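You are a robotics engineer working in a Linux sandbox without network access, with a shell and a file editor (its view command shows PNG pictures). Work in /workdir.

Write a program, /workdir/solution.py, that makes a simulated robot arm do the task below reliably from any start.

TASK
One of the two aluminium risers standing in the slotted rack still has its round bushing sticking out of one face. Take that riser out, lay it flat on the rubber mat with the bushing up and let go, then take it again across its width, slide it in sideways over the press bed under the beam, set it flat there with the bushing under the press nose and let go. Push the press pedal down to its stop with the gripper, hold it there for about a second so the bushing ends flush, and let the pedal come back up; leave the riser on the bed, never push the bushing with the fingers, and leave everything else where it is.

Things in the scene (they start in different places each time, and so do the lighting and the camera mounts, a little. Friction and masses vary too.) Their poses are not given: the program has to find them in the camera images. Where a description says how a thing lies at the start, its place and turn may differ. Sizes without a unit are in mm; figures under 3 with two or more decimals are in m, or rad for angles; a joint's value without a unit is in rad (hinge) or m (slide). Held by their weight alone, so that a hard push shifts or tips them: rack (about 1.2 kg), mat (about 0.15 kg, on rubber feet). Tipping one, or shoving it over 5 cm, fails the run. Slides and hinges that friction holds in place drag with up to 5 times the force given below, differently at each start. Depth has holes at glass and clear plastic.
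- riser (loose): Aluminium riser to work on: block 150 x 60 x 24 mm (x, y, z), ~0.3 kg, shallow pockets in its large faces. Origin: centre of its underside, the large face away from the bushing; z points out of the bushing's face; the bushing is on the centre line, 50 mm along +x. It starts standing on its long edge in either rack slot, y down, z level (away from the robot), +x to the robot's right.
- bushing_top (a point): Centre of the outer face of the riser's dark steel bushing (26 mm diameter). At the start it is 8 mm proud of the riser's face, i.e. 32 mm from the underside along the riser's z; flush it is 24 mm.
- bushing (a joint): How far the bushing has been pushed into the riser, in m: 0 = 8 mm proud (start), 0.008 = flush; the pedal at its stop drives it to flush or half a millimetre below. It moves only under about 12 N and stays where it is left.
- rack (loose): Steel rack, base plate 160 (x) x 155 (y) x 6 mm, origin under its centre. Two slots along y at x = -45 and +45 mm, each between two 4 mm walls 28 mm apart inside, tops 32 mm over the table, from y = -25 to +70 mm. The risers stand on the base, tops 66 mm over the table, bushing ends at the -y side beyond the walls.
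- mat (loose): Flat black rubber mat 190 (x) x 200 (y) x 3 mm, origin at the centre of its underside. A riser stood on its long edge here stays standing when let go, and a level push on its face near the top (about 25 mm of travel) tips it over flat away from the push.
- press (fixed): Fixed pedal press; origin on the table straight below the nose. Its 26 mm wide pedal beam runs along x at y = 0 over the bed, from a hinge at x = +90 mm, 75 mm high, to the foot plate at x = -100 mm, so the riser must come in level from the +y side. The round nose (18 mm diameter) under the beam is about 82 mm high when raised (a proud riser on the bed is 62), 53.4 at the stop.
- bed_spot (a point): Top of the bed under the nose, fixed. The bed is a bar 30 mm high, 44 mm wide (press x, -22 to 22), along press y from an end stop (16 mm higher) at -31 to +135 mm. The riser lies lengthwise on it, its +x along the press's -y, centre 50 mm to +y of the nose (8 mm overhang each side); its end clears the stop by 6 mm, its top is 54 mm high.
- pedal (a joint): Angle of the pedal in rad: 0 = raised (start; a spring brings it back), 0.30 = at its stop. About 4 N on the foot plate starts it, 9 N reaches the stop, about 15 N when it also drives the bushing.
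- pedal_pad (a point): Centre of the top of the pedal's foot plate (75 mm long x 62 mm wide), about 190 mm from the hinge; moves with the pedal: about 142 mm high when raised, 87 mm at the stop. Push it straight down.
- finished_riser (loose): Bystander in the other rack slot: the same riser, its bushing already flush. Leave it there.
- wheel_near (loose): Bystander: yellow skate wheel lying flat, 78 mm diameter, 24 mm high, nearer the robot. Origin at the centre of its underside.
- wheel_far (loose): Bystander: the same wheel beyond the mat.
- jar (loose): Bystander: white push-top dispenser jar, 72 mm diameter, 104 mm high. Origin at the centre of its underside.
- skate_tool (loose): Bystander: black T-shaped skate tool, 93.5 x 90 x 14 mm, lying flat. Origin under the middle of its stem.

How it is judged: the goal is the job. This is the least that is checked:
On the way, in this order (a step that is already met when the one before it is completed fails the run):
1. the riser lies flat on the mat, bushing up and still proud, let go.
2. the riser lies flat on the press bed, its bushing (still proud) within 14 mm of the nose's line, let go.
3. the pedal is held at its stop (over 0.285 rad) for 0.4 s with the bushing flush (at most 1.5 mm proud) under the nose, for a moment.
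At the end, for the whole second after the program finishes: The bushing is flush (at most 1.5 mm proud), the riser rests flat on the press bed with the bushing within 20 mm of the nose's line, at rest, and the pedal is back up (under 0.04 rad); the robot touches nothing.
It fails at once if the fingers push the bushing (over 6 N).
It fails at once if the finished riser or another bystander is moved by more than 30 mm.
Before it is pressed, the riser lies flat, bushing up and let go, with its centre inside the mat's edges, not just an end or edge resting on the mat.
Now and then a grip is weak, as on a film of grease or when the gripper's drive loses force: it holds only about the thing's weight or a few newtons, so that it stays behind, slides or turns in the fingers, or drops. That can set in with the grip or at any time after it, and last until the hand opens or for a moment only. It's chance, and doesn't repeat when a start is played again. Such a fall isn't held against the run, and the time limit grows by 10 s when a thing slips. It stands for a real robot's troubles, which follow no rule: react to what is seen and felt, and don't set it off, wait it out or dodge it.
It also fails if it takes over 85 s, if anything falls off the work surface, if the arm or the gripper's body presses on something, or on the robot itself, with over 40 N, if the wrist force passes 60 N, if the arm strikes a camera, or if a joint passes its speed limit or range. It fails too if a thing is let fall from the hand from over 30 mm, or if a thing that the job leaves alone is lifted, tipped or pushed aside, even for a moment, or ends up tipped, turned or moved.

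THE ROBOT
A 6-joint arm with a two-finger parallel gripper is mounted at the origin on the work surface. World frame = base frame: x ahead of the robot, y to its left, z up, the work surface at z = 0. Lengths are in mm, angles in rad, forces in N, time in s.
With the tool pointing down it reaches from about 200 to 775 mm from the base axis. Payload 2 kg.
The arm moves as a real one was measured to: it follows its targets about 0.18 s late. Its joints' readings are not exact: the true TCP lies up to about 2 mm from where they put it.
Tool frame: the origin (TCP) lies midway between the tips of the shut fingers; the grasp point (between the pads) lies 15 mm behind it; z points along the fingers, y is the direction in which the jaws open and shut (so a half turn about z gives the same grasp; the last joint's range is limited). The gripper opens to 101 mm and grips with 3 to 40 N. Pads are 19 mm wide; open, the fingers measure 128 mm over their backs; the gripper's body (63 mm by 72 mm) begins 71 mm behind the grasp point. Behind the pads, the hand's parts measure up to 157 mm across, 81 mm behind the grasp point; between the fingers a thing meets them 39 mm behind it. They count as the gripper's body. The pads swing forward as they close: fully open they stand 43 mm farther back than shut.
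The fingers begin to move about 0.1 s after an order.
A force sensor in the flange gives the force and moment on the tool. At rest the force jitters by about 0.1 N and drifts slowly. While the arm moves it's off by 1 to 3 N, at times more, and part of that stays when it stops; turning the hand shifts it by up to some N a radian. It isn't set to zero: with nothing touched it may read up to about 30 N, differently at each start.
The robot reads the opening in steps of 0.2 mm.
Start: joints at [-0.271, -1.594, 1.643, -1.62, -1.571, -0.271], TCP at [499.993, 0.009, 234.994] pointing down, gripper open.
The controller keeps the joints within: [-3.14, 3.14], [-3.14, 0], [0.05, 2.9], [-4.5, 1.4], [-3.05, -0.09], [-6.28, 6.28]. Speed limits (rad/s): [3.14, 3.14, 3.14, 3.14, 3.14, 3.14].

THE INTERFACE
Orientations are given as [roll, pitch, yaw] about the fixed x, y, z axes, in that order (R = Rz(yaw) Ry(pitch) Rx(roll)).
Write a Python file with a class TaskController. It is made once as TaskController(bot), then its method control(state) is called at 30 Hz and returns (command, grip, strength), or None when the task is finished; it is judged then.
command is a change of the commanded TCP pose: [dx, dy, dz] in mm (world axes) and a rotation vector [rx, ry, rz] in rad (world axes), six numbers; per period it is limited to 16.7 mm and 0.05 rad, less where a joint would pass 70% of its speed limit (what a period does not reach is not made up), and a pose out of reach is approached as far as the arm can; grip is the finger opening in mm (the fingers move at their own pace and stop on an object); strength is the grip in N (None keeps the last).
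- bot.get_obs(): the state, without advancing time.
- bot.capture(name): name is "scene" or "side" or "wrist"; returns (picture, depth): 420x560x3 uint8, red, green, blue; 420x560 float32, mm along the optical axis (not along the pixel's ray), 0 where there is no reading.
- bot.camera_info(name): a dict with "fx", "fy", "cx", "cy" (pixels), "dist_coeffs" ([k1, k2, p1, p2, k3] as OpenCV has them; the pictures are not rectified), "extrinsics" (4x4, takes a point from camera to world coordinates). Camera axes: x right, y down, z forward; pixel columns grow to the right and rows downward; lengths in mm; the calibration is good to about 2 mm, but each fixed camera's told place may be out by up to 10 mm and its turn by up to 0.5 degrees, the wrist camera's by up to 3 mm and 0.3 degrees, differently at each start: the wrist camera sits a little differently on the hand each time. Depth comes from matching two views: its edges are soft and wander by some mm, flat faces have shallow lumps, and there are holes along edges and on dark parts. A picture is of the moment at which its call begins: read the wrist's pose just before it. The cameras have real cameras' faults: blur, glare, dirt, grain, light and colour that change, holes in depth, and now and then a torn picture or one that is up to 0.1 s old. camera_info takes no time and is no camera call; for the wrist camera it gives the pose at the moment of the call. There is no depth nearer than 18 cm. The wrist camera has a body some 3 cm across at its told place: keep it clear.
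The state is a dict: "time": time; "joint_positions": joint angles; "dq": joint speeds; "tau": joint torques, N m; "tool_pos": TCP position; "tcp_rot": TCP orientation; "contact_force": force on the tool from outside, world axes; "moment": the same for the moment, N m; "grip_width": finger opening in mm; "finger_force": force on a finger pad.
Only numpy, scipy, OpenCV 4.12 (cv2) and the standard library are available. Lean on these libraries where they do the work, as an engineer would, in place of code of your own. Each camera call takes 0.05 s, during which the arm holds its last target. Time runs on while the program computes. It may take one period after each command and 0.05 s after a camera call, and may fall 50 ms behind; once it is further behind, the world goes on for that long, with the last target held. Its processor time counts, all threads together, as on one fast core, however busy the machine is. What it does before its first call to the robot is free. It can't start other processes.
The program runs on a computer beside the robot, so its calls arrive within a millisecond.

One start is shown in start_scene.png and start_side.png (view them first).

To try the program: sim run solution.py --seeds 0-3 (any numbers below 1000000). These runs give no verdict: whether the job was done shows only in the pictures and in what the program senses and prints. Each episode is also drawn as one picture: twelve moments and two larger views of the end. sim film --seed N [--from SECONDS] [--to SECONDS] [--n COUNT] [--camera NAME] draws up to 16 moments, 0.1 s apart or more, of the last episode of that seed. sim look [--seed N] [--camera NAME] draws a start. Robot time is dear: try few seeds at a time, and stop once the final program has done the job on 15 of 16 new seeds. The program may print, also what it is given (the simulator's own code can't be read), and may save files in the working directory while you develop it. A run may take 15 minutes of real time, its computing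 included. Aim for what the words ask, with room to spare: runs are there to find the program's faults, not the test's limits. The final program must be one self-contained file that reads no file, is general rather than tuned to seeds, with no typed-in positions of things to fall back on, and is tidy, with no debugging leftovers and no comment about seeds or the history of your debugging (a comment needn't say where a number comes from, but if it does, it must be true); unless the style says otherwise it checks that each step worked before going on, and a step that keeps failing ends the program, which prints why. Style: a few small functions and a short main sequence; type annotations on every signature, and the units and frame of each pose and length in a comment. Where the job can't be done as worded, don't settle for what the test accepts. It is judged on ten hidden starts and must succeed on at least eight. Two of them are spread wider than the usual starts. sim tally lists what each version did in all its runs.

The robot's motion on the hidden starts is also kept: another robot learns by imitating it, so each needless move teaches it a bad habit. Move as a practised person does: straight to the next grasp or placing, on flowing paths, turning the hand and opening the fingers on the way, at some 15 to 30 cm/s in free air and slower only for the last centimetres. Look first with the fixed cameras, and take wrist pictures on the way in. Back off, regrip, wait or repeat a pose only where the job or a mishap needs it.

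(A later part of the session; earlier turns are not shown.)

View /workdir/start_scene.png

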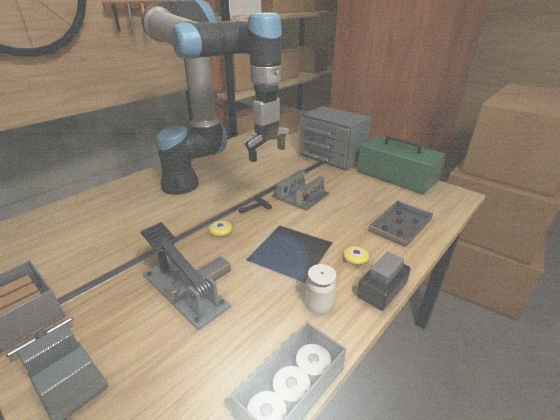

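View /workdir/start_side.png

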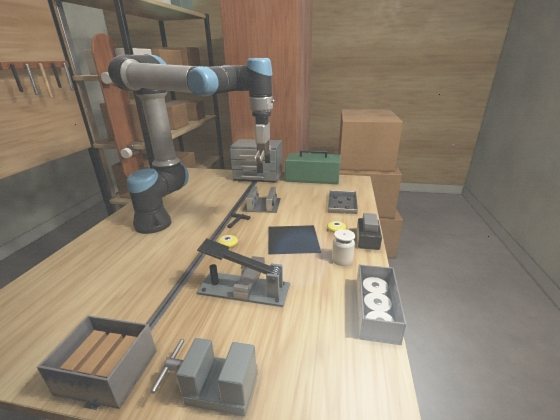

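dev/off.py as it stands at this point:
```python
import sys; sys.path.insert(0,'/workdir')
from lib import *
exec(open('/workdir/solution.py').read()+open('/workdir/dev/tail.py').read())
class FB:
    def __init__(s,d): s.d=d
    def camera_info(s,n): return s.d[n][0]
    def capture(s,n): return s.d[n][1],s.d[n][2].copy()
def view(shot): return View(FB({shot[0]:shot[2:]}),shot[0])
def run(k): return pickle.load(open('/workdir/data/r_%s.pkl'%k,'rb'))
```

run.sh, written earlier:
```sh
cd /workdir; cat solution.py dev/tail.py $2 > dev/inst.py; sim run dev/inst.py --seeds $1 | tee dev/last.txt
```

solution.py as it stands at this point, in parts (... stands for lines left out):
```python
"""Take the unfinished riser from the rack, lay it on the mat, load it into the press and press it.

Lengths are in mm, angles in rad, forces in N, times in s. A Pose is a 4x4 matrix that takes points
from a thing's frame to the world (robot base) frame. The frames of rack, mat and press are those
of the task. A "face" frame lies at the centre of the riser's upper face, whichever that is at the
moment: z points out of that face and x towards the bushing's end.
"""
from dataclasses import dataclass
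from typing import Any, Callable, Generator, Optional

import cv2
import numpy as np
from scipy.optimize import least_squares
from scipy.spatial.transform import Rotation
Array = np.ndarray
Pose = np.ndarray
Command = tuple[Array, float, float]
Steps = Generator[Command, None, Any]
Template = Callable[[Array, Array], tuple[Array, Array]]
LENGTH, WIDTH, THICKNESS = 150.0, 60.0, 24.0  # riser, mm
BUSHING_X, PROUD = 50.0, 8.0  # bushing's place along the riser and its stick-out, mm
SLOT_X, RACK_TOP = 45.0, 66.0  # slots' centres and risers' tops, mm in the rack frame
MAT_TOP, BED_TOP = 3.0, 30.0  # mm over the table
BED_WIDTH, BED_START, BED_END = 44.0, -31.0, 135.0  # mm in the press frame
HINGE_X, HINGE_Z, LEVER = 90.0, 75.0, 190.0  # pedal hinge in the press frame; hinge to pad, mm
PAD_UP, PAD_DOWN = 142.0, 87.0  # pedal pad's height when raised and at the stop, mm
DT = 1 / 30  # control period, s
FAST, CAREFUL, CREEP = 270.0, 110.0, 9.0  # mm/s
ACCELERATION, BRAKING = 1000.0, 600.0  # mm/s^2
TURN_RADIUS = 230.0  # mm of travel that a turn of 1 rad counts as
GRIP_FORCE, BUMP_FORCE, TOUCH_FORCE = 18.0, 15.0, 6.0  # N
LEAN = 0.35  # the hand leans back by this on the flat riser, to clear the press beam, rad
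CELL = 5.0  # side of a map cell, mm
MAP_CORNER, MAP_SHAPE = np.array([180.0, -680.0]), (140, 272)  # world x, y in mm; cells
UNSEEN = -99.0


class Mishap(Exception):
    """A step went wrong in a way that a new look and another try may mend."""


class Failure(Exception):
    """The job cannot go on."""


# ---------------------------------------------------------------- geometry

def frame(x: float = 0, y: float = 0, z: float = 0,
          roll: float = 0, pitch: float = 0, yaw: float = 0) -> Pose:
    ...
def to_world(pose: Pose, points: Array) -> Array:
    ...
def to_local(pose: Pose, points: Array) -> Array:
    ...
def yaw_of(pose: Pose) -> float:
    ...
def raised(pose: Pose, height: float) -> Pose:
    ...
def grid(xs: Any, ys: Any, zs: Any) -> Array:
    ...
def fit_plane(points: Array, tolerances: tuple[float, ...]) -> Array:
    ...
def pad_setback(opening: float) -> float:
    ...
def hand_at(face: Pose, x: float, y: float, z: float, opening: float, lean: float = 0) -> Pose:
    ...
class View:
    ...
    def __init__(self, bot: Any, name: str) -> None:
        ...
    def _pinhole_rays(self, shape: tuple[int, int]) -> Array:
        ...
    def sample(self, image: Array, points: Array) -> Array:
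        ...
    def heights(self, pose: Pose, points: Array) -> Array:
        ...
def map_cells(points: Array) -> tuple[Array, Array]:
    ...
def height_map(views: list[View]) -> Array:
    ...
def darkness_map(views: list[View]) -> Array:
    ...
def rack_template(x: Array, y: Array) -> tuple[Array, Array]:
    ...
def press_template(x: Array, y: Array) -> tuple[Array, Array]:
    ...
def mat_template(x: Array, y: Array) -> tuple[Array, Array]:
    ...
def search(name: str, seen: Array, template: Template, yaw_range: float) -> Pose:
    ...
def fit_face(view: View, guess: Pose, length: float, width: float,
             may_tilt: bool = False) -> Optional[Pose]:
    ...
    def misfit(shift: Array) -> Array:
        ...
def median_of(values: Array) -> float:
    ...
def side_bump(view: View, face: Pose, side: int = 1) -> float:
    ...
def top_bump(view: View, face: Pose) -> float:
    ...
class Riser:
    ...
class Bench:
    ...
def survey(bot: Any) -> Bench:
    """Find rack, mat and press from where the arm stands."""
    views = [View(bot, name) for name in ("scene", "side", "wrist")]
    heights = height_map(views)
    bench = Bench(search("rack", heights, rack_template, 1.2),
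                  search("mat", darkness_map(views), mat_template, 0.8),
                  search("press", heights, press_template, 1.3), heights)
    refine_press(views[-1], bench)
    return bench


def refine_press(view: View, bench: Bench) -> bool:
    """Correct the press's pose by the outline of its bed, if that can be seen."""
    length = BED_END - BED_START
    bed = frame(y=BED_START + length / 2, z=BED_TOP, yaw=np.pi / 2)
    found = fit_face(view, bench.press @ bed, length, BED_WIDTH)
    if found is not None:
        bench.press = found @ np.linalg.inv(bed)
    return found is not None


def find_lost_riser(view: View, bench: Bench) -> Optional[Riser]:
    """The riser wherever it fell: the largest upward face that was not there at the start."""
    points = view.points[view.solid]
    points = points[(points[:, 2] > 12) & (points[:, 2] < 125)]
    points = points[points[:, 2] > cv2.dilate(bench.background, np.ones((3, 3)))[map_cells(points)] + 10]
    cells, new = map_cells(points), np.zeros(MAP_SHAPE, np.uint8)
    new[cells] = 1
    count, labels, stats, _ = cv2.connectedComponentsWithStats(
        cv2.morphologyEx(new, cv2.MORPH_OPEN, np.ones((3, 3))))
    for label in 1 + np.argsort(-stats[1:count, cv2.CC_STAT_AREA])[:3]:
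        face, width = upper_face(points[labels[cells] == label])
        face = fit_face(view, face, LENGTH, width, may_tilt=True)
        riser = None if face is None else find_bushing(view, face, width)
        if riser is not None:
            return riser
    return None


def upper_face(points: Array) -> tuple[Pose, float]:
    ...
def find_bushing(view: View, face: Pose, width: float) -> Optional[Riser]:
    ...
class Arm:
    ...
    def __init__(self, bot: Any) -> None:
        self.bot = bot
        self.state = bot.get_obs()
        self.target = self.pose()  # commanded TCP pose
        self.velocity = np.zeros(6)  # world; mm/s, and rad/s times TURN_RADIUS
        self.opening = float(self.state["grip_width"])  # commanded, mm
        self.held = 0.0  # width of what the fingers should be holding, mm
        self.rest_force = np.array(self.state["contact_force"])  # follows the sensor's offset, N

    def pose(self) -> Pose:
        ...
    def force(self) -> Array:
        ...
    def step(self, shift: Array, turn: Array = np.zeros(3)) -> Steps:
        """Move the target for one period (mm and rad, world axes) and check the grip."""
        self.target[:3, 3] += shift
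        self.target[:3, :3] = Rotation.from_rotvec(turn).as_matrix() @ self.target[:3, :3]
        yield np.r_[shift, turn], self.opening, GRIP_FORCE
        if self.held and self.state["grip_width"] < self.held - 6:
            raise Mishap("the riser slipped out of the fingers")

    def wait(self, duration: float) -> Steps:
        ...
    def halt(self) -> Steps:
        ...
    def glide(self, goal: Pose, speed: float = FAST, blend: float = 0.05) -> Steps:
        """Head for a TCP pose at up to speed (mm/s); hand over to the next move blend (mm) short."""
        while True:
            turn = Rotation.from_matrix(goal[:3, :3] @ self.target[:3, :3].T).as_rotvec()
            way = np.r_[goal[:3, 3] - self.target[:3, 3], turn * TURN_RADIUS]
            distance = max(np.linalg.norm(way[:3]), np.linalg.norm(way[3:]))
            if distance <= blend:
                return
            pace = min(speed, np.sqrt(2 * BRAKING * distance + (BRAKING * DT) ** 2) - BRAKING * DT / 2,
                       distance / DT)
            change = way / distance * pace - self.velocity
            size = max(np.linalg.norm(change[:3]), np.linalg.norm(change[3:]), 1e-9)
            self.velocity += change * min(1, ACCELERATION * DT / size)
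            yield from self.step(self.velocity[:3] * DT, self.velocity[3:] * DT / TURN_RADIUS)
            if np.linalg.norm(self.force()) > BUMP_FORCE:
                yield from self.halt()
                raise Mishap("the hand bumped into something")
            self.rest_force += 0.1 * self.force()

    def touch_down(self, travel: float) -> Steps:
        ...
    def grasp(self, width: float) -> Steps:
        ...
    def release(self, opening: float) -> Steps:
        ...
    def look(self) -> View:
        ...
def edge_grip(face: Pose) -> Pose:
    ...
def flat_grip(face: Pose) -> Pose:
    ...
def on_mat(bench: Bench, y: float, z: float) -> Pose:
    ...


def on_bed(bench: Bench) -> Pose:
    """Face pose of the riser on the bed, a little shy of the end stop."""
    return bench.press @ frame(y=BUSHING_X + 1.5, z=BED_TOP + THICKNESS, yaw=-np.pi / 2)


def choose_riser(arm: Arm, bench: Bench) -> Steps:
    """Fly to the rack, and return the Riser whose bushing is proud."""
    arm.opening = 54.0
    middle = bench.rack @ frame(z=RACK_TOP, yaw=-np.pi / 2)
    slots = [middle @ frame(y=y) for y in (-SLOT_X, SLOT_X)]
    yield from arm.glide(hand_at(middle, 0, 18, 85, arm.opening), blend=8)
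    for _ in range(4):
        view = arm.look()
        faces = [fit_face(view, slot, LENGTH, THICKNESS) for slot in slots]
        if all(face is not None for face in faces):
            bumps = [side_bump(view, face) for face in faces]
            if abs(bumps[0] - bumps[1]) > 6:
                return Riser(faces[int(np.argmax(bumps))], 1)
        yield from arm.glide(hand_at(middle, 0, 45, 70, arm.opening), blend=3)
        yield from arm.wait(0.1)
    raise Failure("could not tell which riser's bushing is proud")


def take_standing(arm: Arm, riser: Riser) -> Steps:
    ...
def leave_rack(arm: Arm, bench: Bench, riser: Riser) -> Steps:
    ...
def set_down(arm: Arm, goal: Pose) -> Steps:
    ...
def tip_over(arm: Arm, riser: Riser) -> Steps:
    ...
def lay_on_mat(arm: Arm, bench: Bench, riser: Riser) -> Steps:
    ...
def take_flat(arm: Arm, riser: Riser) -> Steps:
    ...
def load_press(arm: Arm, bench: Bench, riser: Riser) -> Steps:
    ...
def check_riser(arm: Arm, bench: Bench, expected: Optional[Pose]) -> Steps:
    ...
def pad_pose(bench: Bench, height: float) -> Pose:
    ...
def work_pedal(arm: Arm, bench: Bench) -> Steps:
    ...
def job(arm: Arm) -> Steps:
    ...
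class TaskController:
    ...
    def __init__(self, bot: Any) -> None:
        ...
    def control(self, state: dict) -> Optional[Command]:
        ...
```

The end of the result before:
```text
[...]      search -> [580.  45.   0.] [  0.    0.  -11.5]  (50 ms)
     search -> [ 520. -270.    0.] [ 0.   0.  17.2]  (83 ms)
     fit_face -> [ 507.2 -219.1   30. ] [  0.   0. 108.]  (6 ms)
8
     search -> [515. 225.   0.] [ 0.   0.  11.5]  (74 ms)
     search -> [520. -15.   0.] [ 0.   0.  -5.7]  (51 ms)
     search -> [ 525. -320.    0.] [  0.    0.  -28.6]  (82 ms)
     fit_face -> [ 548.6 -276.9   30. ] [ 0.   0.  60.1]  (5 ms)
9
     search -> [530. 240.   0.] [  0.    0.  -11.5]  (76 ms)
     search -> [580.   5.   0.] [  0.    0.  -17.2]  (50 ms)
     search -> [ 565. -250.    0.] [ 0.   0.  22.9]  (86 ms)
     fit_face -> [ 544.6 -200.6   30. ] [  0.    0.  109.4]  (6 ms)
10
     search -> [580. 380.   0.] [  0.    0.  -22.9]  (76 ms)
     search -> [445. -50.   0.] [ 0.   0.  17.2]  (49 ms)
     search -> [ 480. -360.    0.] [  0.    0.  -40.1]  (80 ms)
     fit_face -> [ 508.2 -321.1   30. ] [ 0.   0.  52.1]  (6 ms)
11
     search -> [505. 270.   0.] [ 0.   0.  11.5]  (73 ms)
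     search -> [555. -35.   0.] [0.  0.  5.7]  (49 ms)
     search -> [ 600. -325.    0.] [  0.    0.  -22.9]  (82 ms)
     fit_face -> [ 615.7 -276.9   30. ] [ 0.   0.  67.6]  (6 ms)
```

```bash
cd /workdir; bash dev/run.sh 0-1
```

```text
seed 0: ran (5.96 s, 0.26 s of it while the program computed)
  peaks (forces smoothed over 0.04 s; joint_speed as a share of its limit): {'wrist_N': 5.04, 'joint_speed': 0.47}
  printed:
    0.00 > job
         search -> [510. 430.   0.] [0. 0. 0.]  (80 ms)
         search -> [525. 115.   0.] [ 0.   0.  -5.7]  (52 ms)
         search -> [ 460. -375.    0.] [  0.    0.  -40.1]  (88 ms)
         fit_face -> [ 489.2 -331.5   30. ] [ 0.  0. 52.]  (8 ms)
    0.00 > choose_riser
         fit_face -> [462.4 438.3  66. ] [  0.    0.  -87.5]  (8 ms)
         fit_face -> [549.7 440.4  66. ] [  0.    0.  -86.7]  (4 ms)
         side_bump -> 28.2  (0 ms)
         side_bump -> 0.0  (0 ms)
    2.24 > lay_on_mat
    2.24 > take_standing
         fit_face -> [461.2 438.6  66. ] [  0.    0.  -86.4]  (4 ms)
    3.94 > leave_rack
    4.51 ! the riser slipped out of the fingers in leave_rack
    4.51 ! the riser slipped out of the fingers in lay_on_mat
    4.51 ! the riser slipped out of the fingers in job
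    Stopped: the riser slipped out of the fingers.
    LOG 60743
seed 1: ran (10.04 s, 0.26 s of it while the program computed)
  peaks (forces smoothed over 0.04 s; joint_speed as a share of its limit): {'wrist_N': 19.94, 'joint_speed': 0.52}
  printed:
    0.00 > job
         search -> [500. 355.   0.] [  0.    0.  -11.5]  (80 ms)
         search -> [450. 105.   0.] [ 0.   0.  22.9]  (52 ms)
         search -> [ 490. -200.    0.] [0. 0. 0.]  (88 ms)
         fit_face -> [ 485.5 -147.1   30. ] [ 0.   0.  93.4]  (4 ms)
    0.00 > choose_riser
         fit_face -> [456.9 369.9  66. ] [   0.     0.  -104.6]  (4 ms)
         fit_face -> [542.8 350.7  66. ] [   0.     0.  -103.8]  (4 ms)
         side_bump -> 30.5  (0 ms)
         side_bump -> 0.0  (0 ms)
    2.11 > lay_on_mat
    2.11 > take_standing
         fit_face -> [455.7 370.1  66. ] [   0.     0.  -103.6]  (8 ms)
    3.77 > leave_rack
    5.28 > set_down
    6.01 > tip_over
    7.47 > check_riser
         fit_face -> [437.5 105.9  25.9] [  0.   -1.5 -86.7]  (8 ms)
         top_bump -> 8.0  (0 ms)
         fit_face -> [ 489.2 -142.9   30. ] [ 0.   0.  94.7]  (0 ms)
    7.47 > load_press
    7.47 > take_flat
    8.59 ! the hand bumped into something in take_flat
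    8.59 ! the hand bumped into something in load_press
    8.59 ! the hand bumped into something in job
    Stopped: the hand bumped into something.
    LOG 14002
seed 0 drawn, picture: /workdir/pics/film_21_0.png
seed 1 drawn, picture: /workdir/pics/film_21_1.png
2 run
```

View /workdir/pics/film_21_1.png

```bash
cd /workdir; cat > dev/tr.py <<'E'
from off import *
L=run(sys.argv[1])['log']; a,b=float(sys.argv[2]),float(sys.argv[3]); n=int(sys.argv[4]) if len(sys.argv)>4 else 1
for st,T,f0,ph in L[::n]:
    if a<=st['time']<=b: print('%.2f'%st['time'],ph,st['tool_pos'],T[:3,3]-st['tool_pos'],'F',st['contact_force']-f0,'w %.1f ff %.1f'%(st['grip_width'],st['finger_force']))
E
python3 dev/tr.py 60743 3.4 4.6; python3 dev/tr.py 14002 3.3 8.7 2
```

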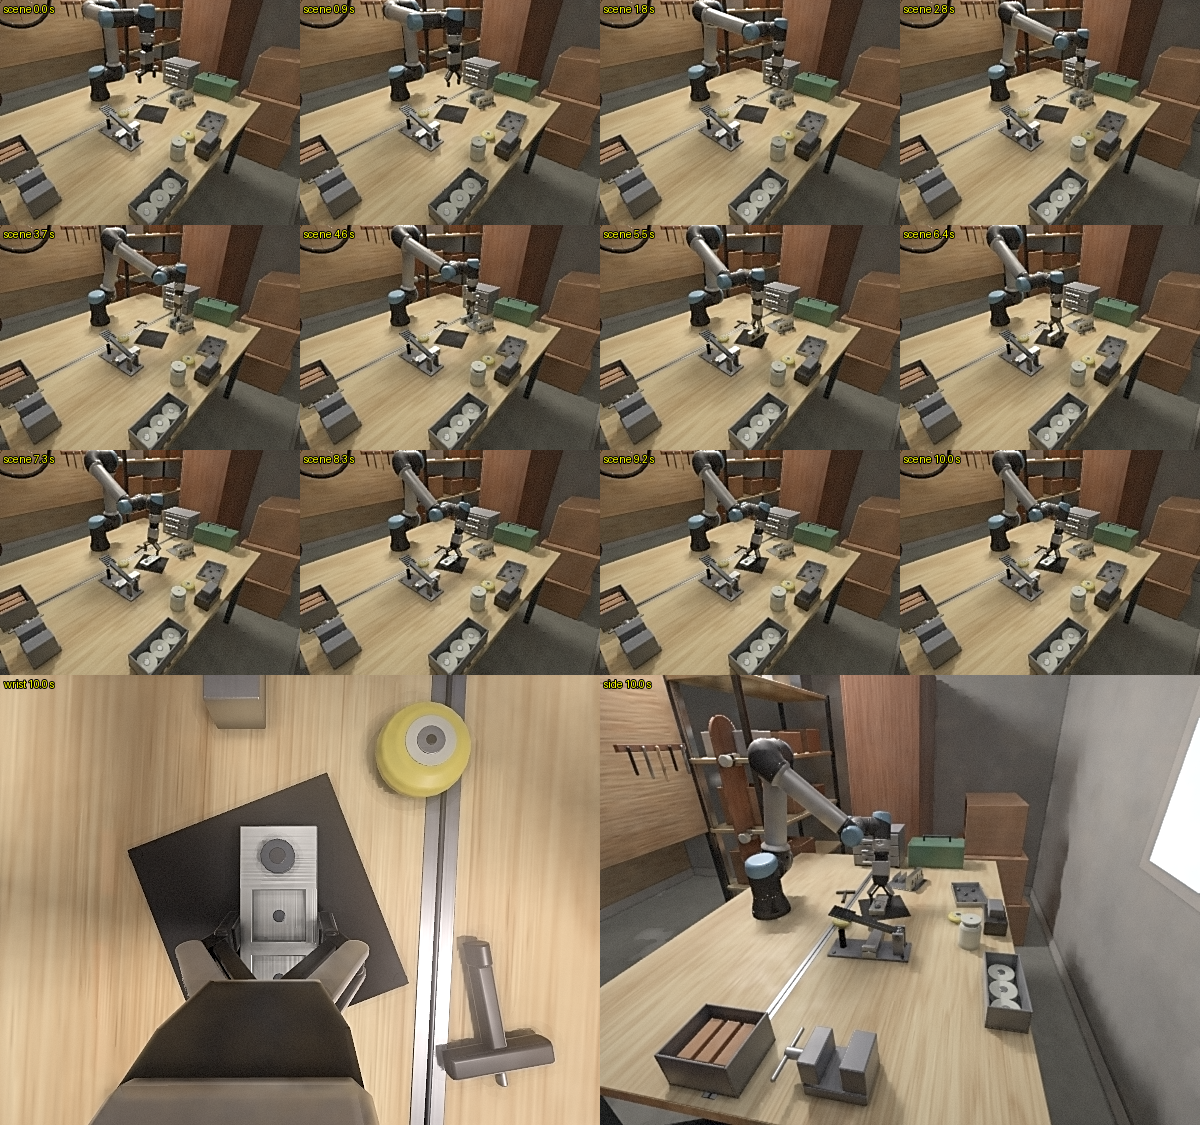

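```text
3.41 take_standing [461.6 436.6  64.6] [ -0.3  -0.  -18.9] F [-1.3  0.1  0.3] w 53.9 ff 0.0
3.44 take_standing [461.6 436.6  61. ] [ -0.3  -0.  -18. ] F [-0.4  0.2  0.8] w 53.9 ff 0.0
3.48 take_standing [461.5 436.7  57.4] [ -0.2  -0.  -16.5] F [-0.1  0.8 -0.3] w 53.9 ff 0.0
3.51 take_standing [461.5 436.6  54. ] [ -0.2  -0.  -14.5] F [ 0.7  0.9 -1.1] w 53.9 ff 0.0
3.54 take_standing [461.4 436.6  50.8] [ -0.1   0.  -11.8] F [ 0.4  0.1 -1.7] w 53.9 ff 0.0
3.58 take_standing [461.3 436.6  47.9] [-0.1  0.  -9. ] F [ 0.  -0.2 -0.6] w 53.9 ff 0.0
3.61 take_standing [461.3 436.6  45.6] [ 0.   0.1 -6.6] F [-0.2  0.1 -2.1] w 53.9 ff 0.0
3.64 take_standing [461.2 436.6  43.7] [ 0.1  0.1 -4.7] F [-0.3 -0.4 -1.6] w 53.9 ff 0.0
3.67 take_standing [461.3 436.6  42.4] [ 0.   0.  -3.4] F [-0.5  0.2 -0.4] w 51.0 ff 0.0
3.71 take_standing [461.2 436.6  41.3] [ 0.   0.1 -2.4] F [ 0.  -0.2 -0.5] w 46.9 ff 0.0
3.74 take_standing [461.2 436.6  40.6] [ 0.1  0.1 -1.6] F [-0.2  0.1 -0.7] w 42.6 ff 0.0
3.77 take_standing [461.2 436.6  40.1] [ 0.1  0.  -1.1] F [ 0.1 -0.1 -0.2] w 38.4 ff 0.0
3.81 take_standing [461.2 436.6  39.8] [ 0.   0.  -0.8] F [ 0.1 -0.2 -0.5] w 34.2 ff 0.0
3.84 take_standing [461.3 436.6  39.5] [ 0.   0.  -0.6] F [ 0.1 -0.1 -0.1] w 29.9 ff 0.0
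3.88 take_standing [461.4 436.6  39.4] [-0.1 -0.  -0.5] F [ 2.4 -0.   1.4] w 25.8 ff 0.4
3.91 take_standing [461.5 436.7  39.5] [-0.2 -0.1 -0.5] F [ 1.4  0.1 -0.1] w 23.5 ff 16.7
3.94 take_standing [461.6 436.7  39.5] [-0.3 -0.1 -0.5] F [-0.2 -0.5  4.8] w 23.5 ff 17.6
3.98 leave_rack [461.6 436.7  39.5] [-0.3 -0.1  0.6] F [-0.3 -0.9  5.2] w 23.5 ff 17.6
4.01 leave_rack [461.6 436.7  39.5] [-0.3 -0.1  2.8] F [-0.  -0.2  3.3] w 23.5 ff 17.5
4.04 leave_rack [461.5 436.7  39.6] [-0.2 -0.   6. ] F [ 0.9  0.8 -2.3] w 23.5 ff 16.8
4.08 leave_rack [461.3 436.6  39.8] [-0.   0.1  9.5] F [ 2.2  0.6 -4.8] w 23.5 ff 16.6
4.11 leave_rack [461.3 436.4  40.7] [-0.   0.2 12.3] F [ 2.8  0.1 -4.6] w 23.5 ff 16.6
4.14 leave_rack [461.3 436.4  42.2] [-0.   0.3 14.4] F [ 2.2 -0.7 -4.5] w 23.5 ff 16.6
4.17 leave_rack [461.3 436.4  44.4] [-0.   0.3 15.9] F [ 1.7 -0.2 -3.7] w 23.5 ff 16.6
4.21 leave_rack [461.3 436.4  46.9] [-0.   0.2 17.1] F [ 2.2  0.3 -3. ] w 23.5 ff 16.6
4.24 leave_rack [461.3 436.4  49.8] [-0.1 -0.8 17.5] F [ 1.3 -0.7 -2. ] w 23.5 ff 16.6
4.28 leave_rack [461.3 436.4  52.9] [-0.1 -2.9 17.2] F [ 0.1  0.6 -1.4] w 23.5 ff 16.4
4.31 leave_rack [461.3 436.2  56.1] [-0.1 -5.9 16.5] F [-0.2  0.6 -2.7] w 23.5 ff 16.3
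4.34 leave_rack [461.3 435.8  59.4] [-0.1 -9.5 15.3] F [-1.3  0.4 -2.3] w 23.4 ff 16.3
4.38 leave_rack [461.3 434.8  62.5] [ -0.1 -13.7  13.8] F [-1.2  1.8 -0.8] w 23.4 ff 16.3
4.41 leave_rack [461.4 433.1  65.4] [ -0.1 -18.2  12. ] F [-1.3  2.  -0.9] w 23.2 ff 16.3
4.44 leave_rack [461.3 430.7  68. ] [ -0.  -22.9  10.1] F [-0.3  0.4 -0.5] w 23.0 ff 16.2
4.47 leave_rack [461.3 427.4  70.3] [ -0.  -27.8   7.9] F [-0.2  2.2 -0.4] w 22.4 ff 15.6
4.51 leave_rack [461.4 423.3  72.4] [ -0.2 -32.7   5.5] F [-1.   0.5  2.4] w 16.8 ff 0.0
3.31 take_standing [455.5 368.2  57.4] [ -0.3  -0.  -16.5] F [-0.9  0.8 -0.2] w 53.9 ff 0.0
3.38 take_standing [455.3 368.2  50.7] [ -0.2  -0.  -11.8] F [-0.3 -0.1 -0.4] w 53.9 ff 0.0
3.44 take_standing [455.2 368.1  45.6] [-0.   0.  -6.6] F [ 0.2 -0.4  1. ] w 53.9 ff 0.0
3.51 take_standing [455.2 368.1  42.4] [ 0.   0.  -3.4] F [-0.1  0.5 -0.5] w 51.0 ff 0.0
3.58 take_standing [455.1 368.1  40.6] [ 0.1  0.  -1.7] F [ 0.7  0.4 -0.5] w 42.6 ff 0.0
3.64 take_standing [455.1 368.1  39.8] [ 0.   0.  -0.8] F [ 0.9  0.1 -0.8] w 34.2 ff 0.0
3.71 take_standing [455.2 368.2  39.3] [ 0.   0.  -0.4] F [ 0.5  0.3 -0.7] w 25.8 ff 0.0
3.77 take_standing [455.3 368.2  39.4] [-0.1 -0.  -0.4] F [-0.7 -0.4  5. ] w 23.5 ff 18.1
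3.84 leave_rack [455.3 368.2  39.4] [-0.1 -0.1  2.9] F [-0.5 -0.1  3. ] w 23.5 ff 17.9
3.91 leave_rack [455.  368.1  39.8] [0.2 0.1 9.5] F [-0.3  0.3 -4.1] w 23.5 ff 17.0
3.98 leave_rack [454.8 368.   42.2] [ 0.4  0.2 14.4] F [-0.8  0.2 -4.2] w 23.5 ff 17.0
4.04 leave_rack [454.9 368.   46.9] [ 0.3  0.2 17.1] F [ 0.1  0.8 -2.5] w 23.5 ff 17.0
4.11 leave_rack [455.  368.   52.9] [-0.4 -2.9 17.3] F [ 1.2  0.2 -2. ] w 23.5 ff 17.0
4.17 leave_rack [454.9 367.4  59.4] [-1.8 -9.4 15.3] F [ 0.4  0.2 -0.6] w 23.5 ff 17.0
4.24 leave_rack [454.4 364.7  65.4] [ -3.6 -17.8  12.1] F [ 0.3  0.5 -0.9] w 23.5 ff 17.1
4.31 leave_rack [453.3 359.1  70.3] [ -5.5 -27.2   7.9] F [ 1.5  0.6 -0.9] w 23.5 ff 17.1
4.38 leave_rack [451.6 350.   73.9] [ -7.4 -35.7   3.6] F [0.5 0.4 1.4] w 23.5 ff 17.1
4.44 leave_rack [449.2 337.4  75.9] [ -8.6 -40.8   1. ] F [-0.1 -0.4  0.5] w 23.5 ff 17.1
4.51 leave_rack [446.3 322.4  76.6] [ -9.2 -43.4  -0.5] F [-0.2  0.6 -0.2] w 23.5 ff 17.1
4.58 leave_rack [443.2 306.1  76.7] [ -9.6 -44.7  -1.2] F [ 1.2 -0.6  1. ] w 23.5 ff 17.1
4.64 leave_rack [439.8 289.   76.4] [ -9.8 -44.8  -1.6] F [ 1.3 -0.9 -0.3] w 23.5 ff 17.1
4.71 leave_rack [436.4 271.8  75.9] [ -8.4 -43.   -1.9] F [ 1.  -2.2 -1.7] w 23.5 ff 17.1
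4.78 leave_rack [433.2 255.   75.3] [ -2.9 -42.2  -3. ] F [-0.8 -0.7  0. ] w 23.5 ff 17.1
4.84 leave_rack [431.6 238.8  74.4] [  5.3 -42.1  -4.6] F [-0.6  0.5 -0. ] w 23.5 ff 17.1
4.91 leave_rack [432.7 222.9  72.8] [ 11.7 -42.2  -5.9] F [-1.9 -0.7 -1.1] w 23.5 ff 17.1
4.97 leave_rack [436.6 207.   70.7] [ 15.4 -42.4  -6.5] F [-1.4 -0.8  0.8] w 23.5 ff 17.1
5.04 leave_rack [442.2 191.   68.3] [ 17.2 -42.1  -6.8] F [-1.3  0.4 -0.4] w 23.5 ff 17.1
5.11 leave_rack [448.7 175.1  65.8] [ 16.9 -39.6  -6.5] F [ 0.6 -0.3 -0.1] w 23.5 ff 17.1
5.17 leave_rack [455.3 159.9  63.1] [ 15.5 -35.3  -5.7] F [ 0.1 -2.3 -0.4] w 23.5 ff 17.1
5.24 leave_rack [461.5 146.   60.8] [ 13.3 -30.   -4.9] F [ 1.1  0.3 -2. ] w 23.5 ff 17.1
5.31 set_down [466.9 134.   58.7] [ 10.8 -24.2  -4.9] F [-0.  -0.9 -0.1] w 23.5 ff 17.1
5.38 set_down [471.3 124.   56.8] [  8.  -17.7  -8.3] F [ 0.3 -1.4 -1.2] w 23.5 ff 17.1
5.44 set_down [474.9 116.5  54.1] [  4.9 -11.1 -11.5] F [ 1.2 -1.2  0.5] w 23.5 ff 17.1
5.51 set_down [477.1 111.4  50.1] [  2.9  -6.5 -10.7] F [ 0.8 -0.6  0.5] w 23.5 ff 17.1
5.58 set_down [478.3 108.3  45.8] [ 1.7 -3.5 -7.1] F [ 1.2 -0.5 -0.1] w 23.5 ff 17.1
5.64 set_down [479.1 106.6  42.5] [ 1.  -1.8 -4.5] F [ 0.5 -0.3 -0.5] w 23.5 ff 17.1
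5.71 set_down [479.4 105.7  40.4] [ 0.7 -0.9 -2.9] F [-0.1 -0.5 -0.8] w 23.5 ff 17.1
5.78 set_down [479.6 105.2  39. ] [ 0.5 -0.4 -2.1] F [ 0.2 -0.1  0.3] w 23.5 ff 17.1
5.84 set_down [479.7 105.   38. ] [ 0.3 -0.2 -1.7] F [ 0.5 -0.5  0.3] w 23.5 ff 17.1
5.91 set_down [479.8 104.9  37.2] [ 0.3 -0.1 -1.5] F [-0.2  0.3  0. ] w 23.5 ff 17.1
5.97 set_down [479.9 104.8  36.7] [ 0.1 -0.  -1.6] F [-6.1 -0.2 14.6] w 23.5 ff 18.9
6.04 tip_over [480.  104.8  36.6] [-0.1  0.   0.1] F [-10.2  -0.3  24.1] w 23.5 ff 20.1
6.11 tip_over [480.  104.8  36.7] [-0. -0.  0.] F [-6.9 -0.2 15.5] w 23.5 ff 19.0
6.17 tip_over [480.  104.8  36.5] [-0.1 -0.   0.1] F [-0.6 -0.1  3. ] w 30.7 ff 0.0
6.24 tip_over [480.  104.8  36.6] [-3.3 -0.2 -0.3] F [0.2 0.1 0.2] w 39.0 ff 0.0
6.31 tip_over [479.2 104.7  36.5] [-7.8 -0.5 -0.8] F [ 0.6  0.  -0.2] w 47.5 ff 0.0
6.38 tip_over [476.8 104.6  36.3] [-10.6  -0.6  -1.2] F [ 0.2  0.1 -0.3] w 56.0 ff 0.0
6.44 tip_over [473.1 104.4  35.9] [-12.3  -0.7  -0.8] F [ 1.6  0.4 -0. ] w 64.5 ff 0.0
6.51 tip_over [468.7 104.1  35.5] [-13.1  -0.8  -0.5] F [ 1.5 -0.8 -0.2] w 71.7 ff 0.0
6.58 tip_over [463.8 103.8  35.3] [-13.6  -0.8  -0.4] F [0.1 0.6 0. ] w 72.0 ff 0.0
6.64 tip_over [458.7 103.5  35.2] [-13.8  -0.8  -0.3] F [ 0.5 -0.3  0.1] w 72.0 ff 0.0
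6.71 tip_over [453.6 103.2  35.1] [-14.1  -0.8  -0.3] F [ 0.2 -1.3  2.4] w 72.0 ff 0.6
6.78 tip_over [448.5 102.9  35.2] [-14.2  -0.8  -0.4] F [0.6 0.5 0.3] w 72.0 ff 0.5
6.84 tip_over [443.1 102.6  35.1] [-13.4  -0.8  -0.4] F [ 0.4  1.  -1.5] w 72.0 ff 0.3
6.91 tip_over [437.8 102.3  34.9] [-9.7 -0.5 -0.2] F [-0.9 -0.3 -1.1] w 72.0 ff 0.0
6.97 tip_over [433.6 102.   34.8] [-5.6  0.3  0.5] F [-0.5  0.3  0.1] w 72.0 ff 0.0
7.04 tip_over [431.  102.   34.9] [-2.3  1.8  2. ] F [ 0.3 -0.6 -0.5] w 75.0 ff 0.0
7.11 tip_over [429.6 102.3  35.5] [0.3 3.9 4. ] F [-0.8  0.2  0.3] w 83.0 ff 0.0
7.17 tip_over [429.2 103.3  36.5] [2.7 6.  6.2] F [-1.  -0.3 -0.8] w 84.0 ff 0.0
7.24 tip_over [429.6 104.9  38.3] [4.  7.  7.3] F [-0.5 -0.8 -0.9] w 84.0 ff 0.0
7.31 tip_over [430.7 107.1  40.5] [4.4 6.9 7.3] F [-1.   0.1  0.9] w 84.0 ff 0.0
7.38 tip_over [432.  109.6  42.9] [4.2 6.1 6.6] F [-0.4  0.7  1. ] w 84.0 ff 0.0
7.44 tip_over [433.3 111.9  45.2] [3.5 4.9 5.4] F [-0.4  2.5  0.8] w 84.0 ff 0.0
7.56 take_flat [435.4 115.   48.5] [1.9 2.1 1.9] F [-0.1  1.5  0.1] w 84.0 ff 0.0
7.62 take_flat [436.2 116.1  49.4] [ 1.3 -0.  -3.6] F [-0.1  1.4  0.1] w 84.0 ff 0.0
7.69 take_flat [436.9 116.4  48.9] [  0.5  -2.6 -11.1] F [0.2 0.9 1. ] w 84.0 ff 0.0
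7.76 take_flat [437.3 115.8  45.7] [  0.1  -4.4 -14.8] F [0.6 0.3 2.7] w 84.0 ff 0.0
7.83 take_flat [437.5 114.4  40.5] [  0.1  -5.6 -16.5] F [-1.   2.7  1.6] w 84.0 ff 0.0
7.89 take_flat [437.6 112.5  34.4] [  0.1  -6.2 -17.3] F [ 0.4  1.1 -0.4] w 84.0 ff 0.0
7.96 take_flat [437.7 110.2  27.9] [  0.1  -6.5 -17.7] F [1.4 1.4 0.8] w 84.0 ff 0.0
8.03 take_flat [437.8 107.8  21.2] [  0.1  -6.5 -17.4] F [-0.3  1.9  0.1] w 84.0 ff 0.0
8.09 take_flat [437.9 105.4  14.6] [  0.1  -5.5 -14.7] F [ 0.   0.4 -0.2] w 84.0 ff 0.0
8.16 take_flat [437.9 103.1   8.6] [ 0.1 -3.8 -9.9] F [ 1.3  0.  -0.8] w 84.0 ff 0.0
8.22 take_flat [437.8 101.4   4.1] [ 0.1 -2.1 -5.4] F [-0.3  0.6 -1.1] w 84.0 ff 0.0
8.29 take_flat [437.8 100.4   1.5] [ 0.1 -1.  -2.8] F [-0.8 -0.2  0.1] w 81.0 ff 0.0
8.36 take_flat [437.9  99.9   0. ] [ 0.1 -0.5 -1.4] F [-0.2 -0.7 -0.7] w 72.6 ff 0.0
8.43 take_flat [437.9  99.6  -0.7] [ 0.1 -0.3 -0.7] F [-0.2 -0.2 -0.5] w 64.2 ff 0.0
8.49 take_flat [437.8  99.5  -0.9] [ 0.1 -0.2 -0.5] F [-7.3  3.5 13.1] w 59.7 ff 16.3
8.56 take_flat [437.8  99.5  -0.9] [ 0.1 -0.2  0.7] F [-8.5  3.5 14.4] w 59.7 ff 16.4
```

```bash
cd /workdir; cat > dev/ed1.py <<'E'
s=open('solution.py').read()
def rep(a,b):
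    global s
    assert s.count(a)==1,a
    s=s.replace(a,b)
rep('''            if np.linalg.norm(self.force()) > BUMP_FORCE:
                yield''','''            self.heading = self.velocity[:3] / (np.linalg.norm(self.velocity[:3]) + 1e-9)
            if -self.force() @ self.heading > BUMP_FORCE:
                yield''')
rep('''        self.opening = float(''','''        self.heading = np.zeros(3)  # direction of the latest travel, world
        self.opening = float(''')
rep('''self.held - 6:
''','''self.held - 4:
            self.held, self.opening = 0.0, self.held + 22
''')
rep("from dataclasses","from contextlib import suppress\nfrom dataclasses")
i=s.index('def choose_riser'); j=s.index('class TaskController')
s=s[:i]+'''def is_on_mat(bench: Bench, riser: Riser) -> bool:
    """Whether the riser lies flat, with its centre well inside the mat."""
    offset = to_local(bench.mat, riser.face[:3, 3]) - [0, 0, MAT_TOP + THICKNESS]
    return not riser.side and riser.face[2, 2] > 0.997 and bool((np.abs(offset) < [55, 55, 5]).all())


def is_loaded(bench: Bench, riser: Riser) -> bool:
    """Whether the riser lies flat on the bed with its bushing under the nose."""
    x, y, z = to_local(bench.press, to_world(riser.face, np.array([BUSHING_X, 0, -THICKNESS])))
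    return not riser.side and riser.face[2, 2] > 0.997 and np.hypot(x, y) < 8 and abs(z - BED_TOP) < 5


def choose_riser(arm: Arm, bench: Bench) -> Steps:
    """Fly to the rack, and return the Riser whose bushing is proud."""
    arm.opening = 54.0
    middle = bench.rack @ frame(z=RACK_TOP, yaw=-np.pi / 2)
    slots = [middle @ frame(y=y) for y in (-SLOT_X, SLOT_X)]
    yield from arm.glide(hand_at(middle, 0, 18, 85, arm.opening), blend=8)
    for _ in range(4):
        view = arm.look()
        faces = [fit_face(view, slot, LENGTH, THICKNESS) for slot in slots]
        if all(face is not None for face in faces):
            bumps = [side_bump(view, face) for face in faces]
            if abs(bumps[0] - bumps[1]) > 6:
                face = faces[int(np.argmax(bumps))]
                footprint = grid(np.arange(-100, 100, 2), np.arange(-40, 40, 2), 0)
                bench.background[map_cells(to_world(face, footprint))] = 0
                return Riser(face, 1)
        yield from arm.glide(hand_at(middle, 0, 45, 70, arm.opening), blend=3)
        yield from arm.wait(0.1)
    raise Failure("could not tell which riser's bushing is proud")


def take_standing(arm: Arm, bench: Bench, riser: Riser) -> Steps:
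    """Grasp the standing riser and lift it; in the rack, also draw it out past its neighbour."""
    arm.opening = 54.0
    yield from arm.glide(raised(edge_grip(riser.face), 55), blend=1)
    face = fit_face(arm.look(), riser.face, LENGTH, THICKNESS)
    if face is None:
        raise Mishap("the riser is not where it was seen")
    grip = edge_grip(face)
    yield from arm.glide(raised(grip, 30), CAREFUL, blend=10)
    yield from arm.glide(grip, CAREFUL)
    yield from arm.grasp(THICKNESS)
    yield from arm.glide(raised(grip, 36), CAREFUL, blend=10)
    x, y, _ = to_local(bench.rack, face[:3, 3])
    if abs(x) < 110 and abs(y) < LENGTH:
        yield from arm.glide(frame(*-bench.rack[:3, 1] * (y + LENGTH + 20)) @ raised(grip, 36), blend=45)


def take_flat(arm: Arm, riser: Riser) -> Steps:
    """Grasp the flat riser across its width and lift it to the level at which it enters the press."""
    arm.opening = 84.0
    grip = flat_grip(riser.face)
    yield from arm.glide(grip @ frame(z=-35), blend=10)
    yield from arm.glide(grip, CAREFUL)
    yield from arm.grasp(WIDTH)
    lift = max(BED_TOP + THICKNESS + 10 - riser.face[2, 3], 10)
    yield from arm.glide(raised(grip, lift), CAREFUL, blend=lift / 5)


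def set_down(arm: Arm, goal: Pose, speed: float = CAREFUL) -> Steps:
    """Lower the held riser to a TCP pose at which it should rest, or until it meets the support."""
    with suppress(Bump):
        yield from arm.glide(raised(goal, 3.5), speed)
        yield from arm.touch_down(7)


def tip_over(arm: Arm, face: Pose, side: int) -> Steps:
    """Let go of the standing riser and push it over with one finger; returns its expected face."""
    opening, push = 72.0, 28.0  # mm
    yield from arm.release(opening)
    y = -side * ((opening - THICKNESS) / 2 + push)
    yield from arm.glide(hand_at(face, 2, y / 3, -12, opening), 80, blend=5)
    yield from arm.glide(hand_at(face, 2, y, -12, opening), 80)
    return face @ frame(y=-side * (THICKNESS + WIDTH) / 2, z=THICKNESS - WIDTH)


def lay_on_mat(arm: Arm, bench: Bench, riser: Riser) -> Steps:
    """Bring the riser to the mat and leave it flat there; returns its expected face."""
    if riser.side:
        yield from take_standing(arm, bench, riser)
        stand = on_mat(bench, riser.side * 30, WIDTH)
        yield from arm.glide(raised(edge_grip(stand), 22), blend=12)
        yield from set_down(arm, edge_grip(stand))
        face = yield from tip_over(arm, stand, riser.side)
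    else:
        yield from take_flat(arm, riser)
        face = on_mat(bench, 0, THICKNESS)
        yield from arm.glide(raised(flat_grip(face), 35), blend=12)
        yield from set_down(arm, flat_grip(face))
        yield from arm.release(84)
    arm.opening = 84.0
    yield from arm.glide(flat_grip(face) @ frame(z=-60), blend=2)
    return face


def load_press(arm: Arm, bench: Bench, riser: Riser) -> Steps:
    """Slide the flat riser in under the beam, leave it on the bed; returns its expected face."""
    yield from take_flat(arm, riser)
    x, y, _ = to_local(on_bed(bench), riser.face[:3, 3])
    if x < -90 or abs(y) > 15:
        entry = frame(x=-90, z=9)
        yield from arm.glide(flat_grip(on_bed(bench) @ entry), blend=110)
        refine_press(arm.look(), bench, 9)
        yield from arm.glide(flat_grip(on_bed(bench) @ entry), blend=30)
    face = on_bed(bench)
    yield from arm.glide(flat_grip(raised(face, 9)), 150, blend=2)
    yield from set_down(arm, flat_grip(face))
    yield from arm.release(78)
    yield from arm.glide(flat_grip(face) @ frame(z=-135), blend=6)
    return face


def recover(arm: Arm, bench: Bench) -> Steps:
    """After a mishap: put down what is still held, then back away far enough to see."""
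    yield from arm.halt()
    if arm.held:
        with suppress(Mishap):
            yield from arm.glide(frame(*-5 * arm.heading) @ arm.target, CAREFUL)
            x, y, _ = to_local(on_bed(bench), arm.target[:3, 3])
            if x > -60 and abs(y) < 15:
                goal = flat_grip(on_bed(bench) @ frame(x=x))
            else:
                goal = (flat_grip(on_mat(bench, 0, THICKNESS)) if arm.held == WIDTH
                        else edge_grip(on_mat(bench, 30, WIDTH)))
                yield from arm.glide(raised(arm.target, 25), CAREFUL, blend=5)
                yield from arm.glide(raised(goal, 45), blend=5)
            yield from set_down(arm, goal, 40)
    yield from arm.release(max(arm.opening, arm.state["grip_width"] + 20 * bool(arm.held)))
    yield from arm.glide(arm.target @ frame(z=-50), blend=10)
    arm.opening = 95.0
    yield from arm.glide(raised(arm.target, max(125 - arm.target[2, 3], 10)), blend=1)


def find_riser(arm: Arm, bench: Bench, expected: Optional[Pose]) -> Steps:
    """Return the Riser: at a glance if it lies flat at the expected face, else by a wider search."""
    for attempt in range(6):
        view = arm.look()
        face = None if expected is None else fit_face(view, expected, LENGTH, WIDTH, may_tilt=True)
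        if face is not None and top_bump(view, face) > PROUD / 2:
            return Riser(face, 0)
        if attempt or expected is None:
            riser = find_lost_riser(view, bench)
            if riser is not None:
                return riser
        if attempt % 2:
            arm.opening = 100.0
            yield from arm.glide(raised(arm.target, 60))
        yield from arm.wait(0.2)
    raise Failure("the riser is not to be seen with its bushing up or to the side")


def pad_pose(bench: Bench, height: float) -> Pose:
    """TCP pose with the shut fingertips on the arc of the pedal pad, at a height (mm)."""
    x = HINGE_X - np.sqrt(LEVER ** 2 - (min(height, PAD_UP) - HINGE_Z) ** 2)
    return bench.press @ frame(x, 0, height, roll=np.pi, yaw=-np.pi / 2)


def work_pedal(arm: Arm, bench: Bench) -> Steps:
    """Push the pedal to its stop, hold it there and let it come back up."""
    arm.opening = 0.0
    yield from arm.glide(pad_pose(bench, PAD_UP + 24), blend=16)
    yield from arm.glide(pad_pose(bench, PAD_UP + 6), CAREFUL, blend=3)
    arm.velocity[:] = 0
    height = arm.target[2, 3]
    while height > PAD_DOWN - 5:
        height -= DT * float(np.clip(4 * (height - PAD_DOWN - 2), 6, 60))
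        yield from arm.step(pad_pose(bench, height)[:3, 3] - arm.target[:3, 3])
        if arm.force()[2] > 28:
            break
    yield from arm.halt()
    yield from arm.wait(1.1)
    while height < PAD_UP + 25:
        height += DT * 80
        yield from arm.step(pad_pose(bench, height)[:3, 3] - arm.target[:3, 3])
    yield from arm.wait(0.3)
    arm.look()


def job(arm: Arm) -> Steps:
    """The main sequence: each round does the next step that the riser's present place calls for."""
    bench = survey(arm.bot)
    riser = yield from choose_riser(arm, bench)
    laid = False
    for _ in range(8):
        step = load_press if laid and not riser.side else lay_on_mat
        try:
            expected = yield from step(arm, bench, riser)
        except Mishap as mishap:
            print(f"Recovering: {mishap}.")
            expected = yield from recover(arm, bench)
        riser = yield from find_riser(arm, bench, expected)
        laid = laid or is_on_mat(bench, riser)
        if laid and is_loaded(bench, riser):
            yield from work_pedal(arm, bench)
            return
    raise Failure("the riser could not be brought under the press nose")


'''+s[j:]
rep('''class Failure(''','''class Bump(Mishap):
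    """The hand, or what it holds, ran into something."""


class Failure(''')
rep('Mishap("the hand bumped','Bump("the hand bumped')
rep('refine_press(views[-1], bench)','refine_press(views[-1], bench, 30)')
i=s.index('def refine_press'); j=s.index('def find_lost_riser')
s=s[:i]+'''def refine_press(view: View, bench: Bench, limit: float) -> None:
    """Correct the press's pose by the outline of its bed, if that is seen within limit (mm)."""
    length = BED_END - BED_START
    bed = frame(y=BED_START + length / 2, z=BED_TOP, yaw=np.pi / 2)
    found = fit_face(view, bench.press @ bed, length, BED_WIDTH)
    if found is not None:
        press = found @ np.linalg.inv(bed)
        if np.linalg.norm(press[:3, 3] - bench.press[:3, 3]) < limit:
            bench.press = press


'''+s[j:]
open('solution.py','w').write(s)
E
python3 dev/ed1.py; bash dev/run.sh 0-3
```

```text
seed 0: ran (20.7 s, 0.27 s of it while the program computed)
  peaks (forces smoothed over 0.04 s; joint_speed as a share of its limit): {'wrist_N': 34.67, 'joint_speed': 0.47}
  printed:
    0.00 > job
         search -> [510. 430.   0.] [0. 0. 0.]  (77 ms)
         search -> [525. 115.   0.] [ 0.   0.  -5.7]  (53 ms)
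         search -> [ 460. -375.    0.] [  0.    0.  -40.1]  (84 ms)
         fit_face -> [ 489.2 -331.5   30. ] [ 0.  0. 52.]  (5 ms)
    0.00 > choose_riser
         fit_face -> [462.2 438.2  66. ] [  0.    0.  -87.2]  (8 ms)
         fit_face -> [549.9 440.8  66. ] [  0.    0.  -86.8]  (4 ms)
         side_bump -> 28.2  (0 ms)
         side_bump -> 0.5  (0 ms)
    2.25 > lay_on_mat
    2.25 > take_standing
         fit_face -> [461.4 438.4  66. ] [  0.    0.  -86.6]  (4 ms)
    5.78 > set_down
    6.58 > tip_over
    8.05 > find_riser
         fit_face -> [514.2 126.   25.6] [   0.1   -1.5 -127.7]  (4 ms)
         top_bump -> 7.9  (0 ms)
    8.05 > load_press
    8.05 > take_flat
         fit_face -> [ 492.2 -326.5   30. ] [ 0.   0.  52.3]  (4 ms)
    11.78 > set_down
    13.28 > find_riser
         fit_face -> [ 489.4 -327.3   52.3] [   0.    -1.5 -127.2]  (8 ms)
         top_bump -> 7.9  (0 ms)
    13.28 > work_pedal
    LOG 60743
seed 1: ran (19.42 s, 0.26 s of it while the program computed)
  peaks (forces smoothed over 0.04 s; joint_speed as a share of its limit): {'wrist_N': 36.29, 'joint_speed': 0.52}
  printed:
    0.00 > job
         search -> [500. 355.   0.] [  0.    0.  -11.5]  (80 ms)
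         search -> [450. 105.   0.] [ 0.   0.  22.9]  (52 ms)
         search -> [ 490. -200.    0.] [0. 0. 0.]  (84 ms)
         fit_face -> [ 485.5 -147.1   30. ] [ 0.   0.  93.4]  (4 ms)
    0.00 > choose_riser
         fit_face -> [456.9 369.9  66. ] [   0.     0.  -104.6]  (8 ms)
         fit_face -> [542.8 350.7  66. ] [   0.     0.  -103.8]  (4 ms)
         side_bump -> 30.5  (0 ms)
         side_bump -> 0.0  (0 ms)
    2.11 > lay_on_mat
    2.11 > take_standing
         fit_face -> [455.7 370.1  66. ] [   0.     0.  -103.6]  (4 ms)
    5.31 > set_down
    6.11 > tip_over
    7.58 > find_riser
         fit_face -> [437.7 105.5  26. ] [ -0.3  -1.4 -86.7]  (4 ms)
         top_bump -> 7.8  (0 ms)
    7.58 > load_press
    7.58 > take_flat
         fit_face -> [ 487.4 -144.3   30. ] [ 0.   0.  92.9]  (4 ms)
    10.54 > set_down
    12.31 > find_riser
         fit_face -> [ 488.7 -147.3   52.4] [ -0.1  -1.8 -87. ]  (4 ms)
         top_bump -> 7.6  (4 ms)
    12.31 > work_pedal
    LOG 14002
seed 2: ran (17.79 s, 0.26 s of it while the program computed)
  peaks (forces smoothed over 0.04 s; joint_speed as a share of its limit): {'wrist_N': 20.02, 'joint_speed': 0.49}
  printed:
    0.00 > job
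         search -> [480. 325.   0.] [  0.    0.  -22.9]  (76 ms)
         search -> [460. -60.   0.] [ 0.   0.  -5.7]  (52 ms)
         search -> [ 470. -410.    0.] [  0.    0.  -17.2]  (84 ms)
         fit_face -> [ 480.4 -362.5   30. ] [ 0.   0.  73.1]  (8 ms)
    0.00 > choose_riser
         fit_face -> [440.5 354.7  66. ] [   0.     0.  -114.8]  (8 ms)
         fit_face -> [518.5 313.5  66. ] [   0.     0.  -114.6]  (4 ms)
         side_bump -> 29.1  (0 ms)
         side_bump -> 0.0  (0 ms)
    2.27 > lay_on_mat
    2.27 > take_standing
         fit_face -> [439.3 354.3  66. ] [   0.     0.  -114.6]  (4 ms)
    6.14 > set_down
    6.94 > tip_over
    8.41 > find_riser
         fit_face -> [446.2 -53.2  25.7] [  -0.1   -1.6 -107. ]  (8 ms)
         top_bump -> 8.0  (0 ms)
    8.41 > load_press
    8.41 > take_flat
         fit_face -> [ 481.2 -353.3   30. ] [ 0.   0.  73.2]  (4 ms)
    11.61 > set_down
    13.24 > find_riser
         fit_face -> [ 477.8 -363.    52.4] [  -0.1   -1.  -106.5]  (8 ms)
         top_bump -> nan  (0 ms)
         fit_face -> [ 477.5 -362.8   52. ] [  -1.5   -1.4 -107.6]  (8 ms)
         top_bump -> nan  (0 ms)
         fit_face -> [ 477.6 -362.5   52.1] [ 0.7  1.5 72.8]  (12 ms)
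         top_bump -> -0.6  (0 ms)
         top_bump -> nan  (0 ms)
         find_lost_riser -> None  (16 ms)
         fit_face -> [ 477.5 -363.1   51.8] [  -0.7   -0.8 -107.4]  (8 ms)
         top_bump -> nan  (0 ms)
         fit_face -> [ 477.6 -362.4   52.1] [   0.2   -1.  -107.6]  (8 ms)
         top_bump -> nan  (0 ms)
         top_bump -> -1.1  (0 ms)
         find_lost_riser -> None  (12 ms)
         fit_face -> [ 478.  -363.3   51.7] [  -0.    -0.8 -107.4]  (4 ms)
         top_bump -> nan  (0 ms)
         fit_face -> [ 478.  -362.2   51.6] [-1.7  0.8 72.6]  (8 ms)
         top_bump -> -0.9  (0 ms)
         top_bump -> nan  (0 ms)
         find_lost_riser -> None  (12 ms)
         fit_face -> [ 477.3 -362.6   51.5] [  -0.2   -0.3 -108. ]  (8 ms)
         top_bump -> nan  (0 ms)
         fit_face -> [ 477.4 -362.5   51.6] [ 0.2  0.5 72.3]  (12 ms)
         top_bump -> -0.7  (0 ms)
         top_bump -> nan  (0 ms)
         find_lost_riser -> None  (16 ms)
         fit_face -> [ 477.7 -362.6   51.6] [  -0.4   -0.6 -106.8]  (8 ms)
         top_bump -> nan  (0 ms)
         fit_face -> [ 477.2 -363.1   51.4] [ 0.1  0.2 73. ]  (10 ms)
         top_bump -> -1.0  (0 ms)
         top_bump -> nan  (0 ms)
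         find_lost_riser -> None  (14 ms)
    Stopped: the riser is not to be seen with its bushing up or to the side.
    LOG 4903
seed 3: ran (21.78 s, 0.25 s of it while the program computed)
  peaks (forces smoothed over 0.04 s; joint_speed as a share of its limit): {'wrist_N': 33.49, 'joint_speed': 0.46}
  printed:
    0.00 > job
         search -> [575. 205.   0.] [ 0.   0.  -5.7]  (76 ms)
         search -> [615. -30.   0.] [ 0.   0.  17.2]  (52 ms)
         search -> [ 480. -325.    0.] [ 0.   0.  -5.7]  (84 ms)
         fit_face -> [ 482.5 -272.7   30. ] [ 0.   0.  86.6]  (4 ms)
    0.00 > choose_riser
         fit_face -> [526.1 208.8  66. ] [  0.    0.  -96.9]  (4 ms)
         fit_face -> [614.6 201.5  66. ] [  0.    0.  -96.8]  (4 ms)
         side_bump -> 0.0  (4 ms)
         side_bump -> 33.4  (0 ms)
    2.03 > lay_on_mat
    2.03 > take_standing
         fit_face -> [614.4 202.   66. ] [  0.    0.  -96.6]  (4 ms)
    4.07 ! the riser slipped out of the fingers in take_standing
    4.07 ! the riser slipped out of the fingers in lay_on_mat
    Recovering: the riser slipped out of the fingers.
    4.07 > recover
    4.80 > find_riser
         fit_face -> [612.7 202.1  65.8] [  0.2  -0.  -96.5]  (4 ms)
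         side_bump -> 31.3  (0 ms)
         side_bump -> 0.0  (0 ms)
         side_bump -> 0.0  (0 ms)
         side_bump -> 14.2  (0 ms)
         find_lost_riser -> Riser [612.7 202.1  65.8] [  0.2  -0.  -96.5] side 1  (10 ms)
    4.80 > lay_on_mat
    4.80 > take_standing
         fit_face -> [612.9 202.6  65.8] [  0.2  -0.  -96.6]  (4 ms)
    7.67 > set_down
    8.43 > tip_over
    9.90 > find_riser
         fit_face -> [600.9 -26.9  25.9] [  0.2  -1.4 -93.3]  (4 ms)
         top_bump -> 7.9  (0 ms)
    9.90 > load_press
    9.90 > take_flat
         fit_face -> [ 482.4 -269.    30. ] [ 0.   0.  86.5]  (4 ms)
    12.93 > set_down
    14.63 > find_riser
         fit_face -> [ 480.8 -271.8   52.4] [ -0.8  -1.3 -93.8]  (4 ms)
         top_bump -> 8.7  (4 ms)
    14.63 > work_pedal
    LOG 52954
seed 0 drawn, picture: /workdir/pics/film_25_0.png
seed 1 drawn, picture: /workdir/pics/film_25_1.png
seed 2 drawn, picture: /workdir/pics/film_25_2.png
seed 3 drawn, picture: /workdir/pics/film_25_3.png
4 run
```

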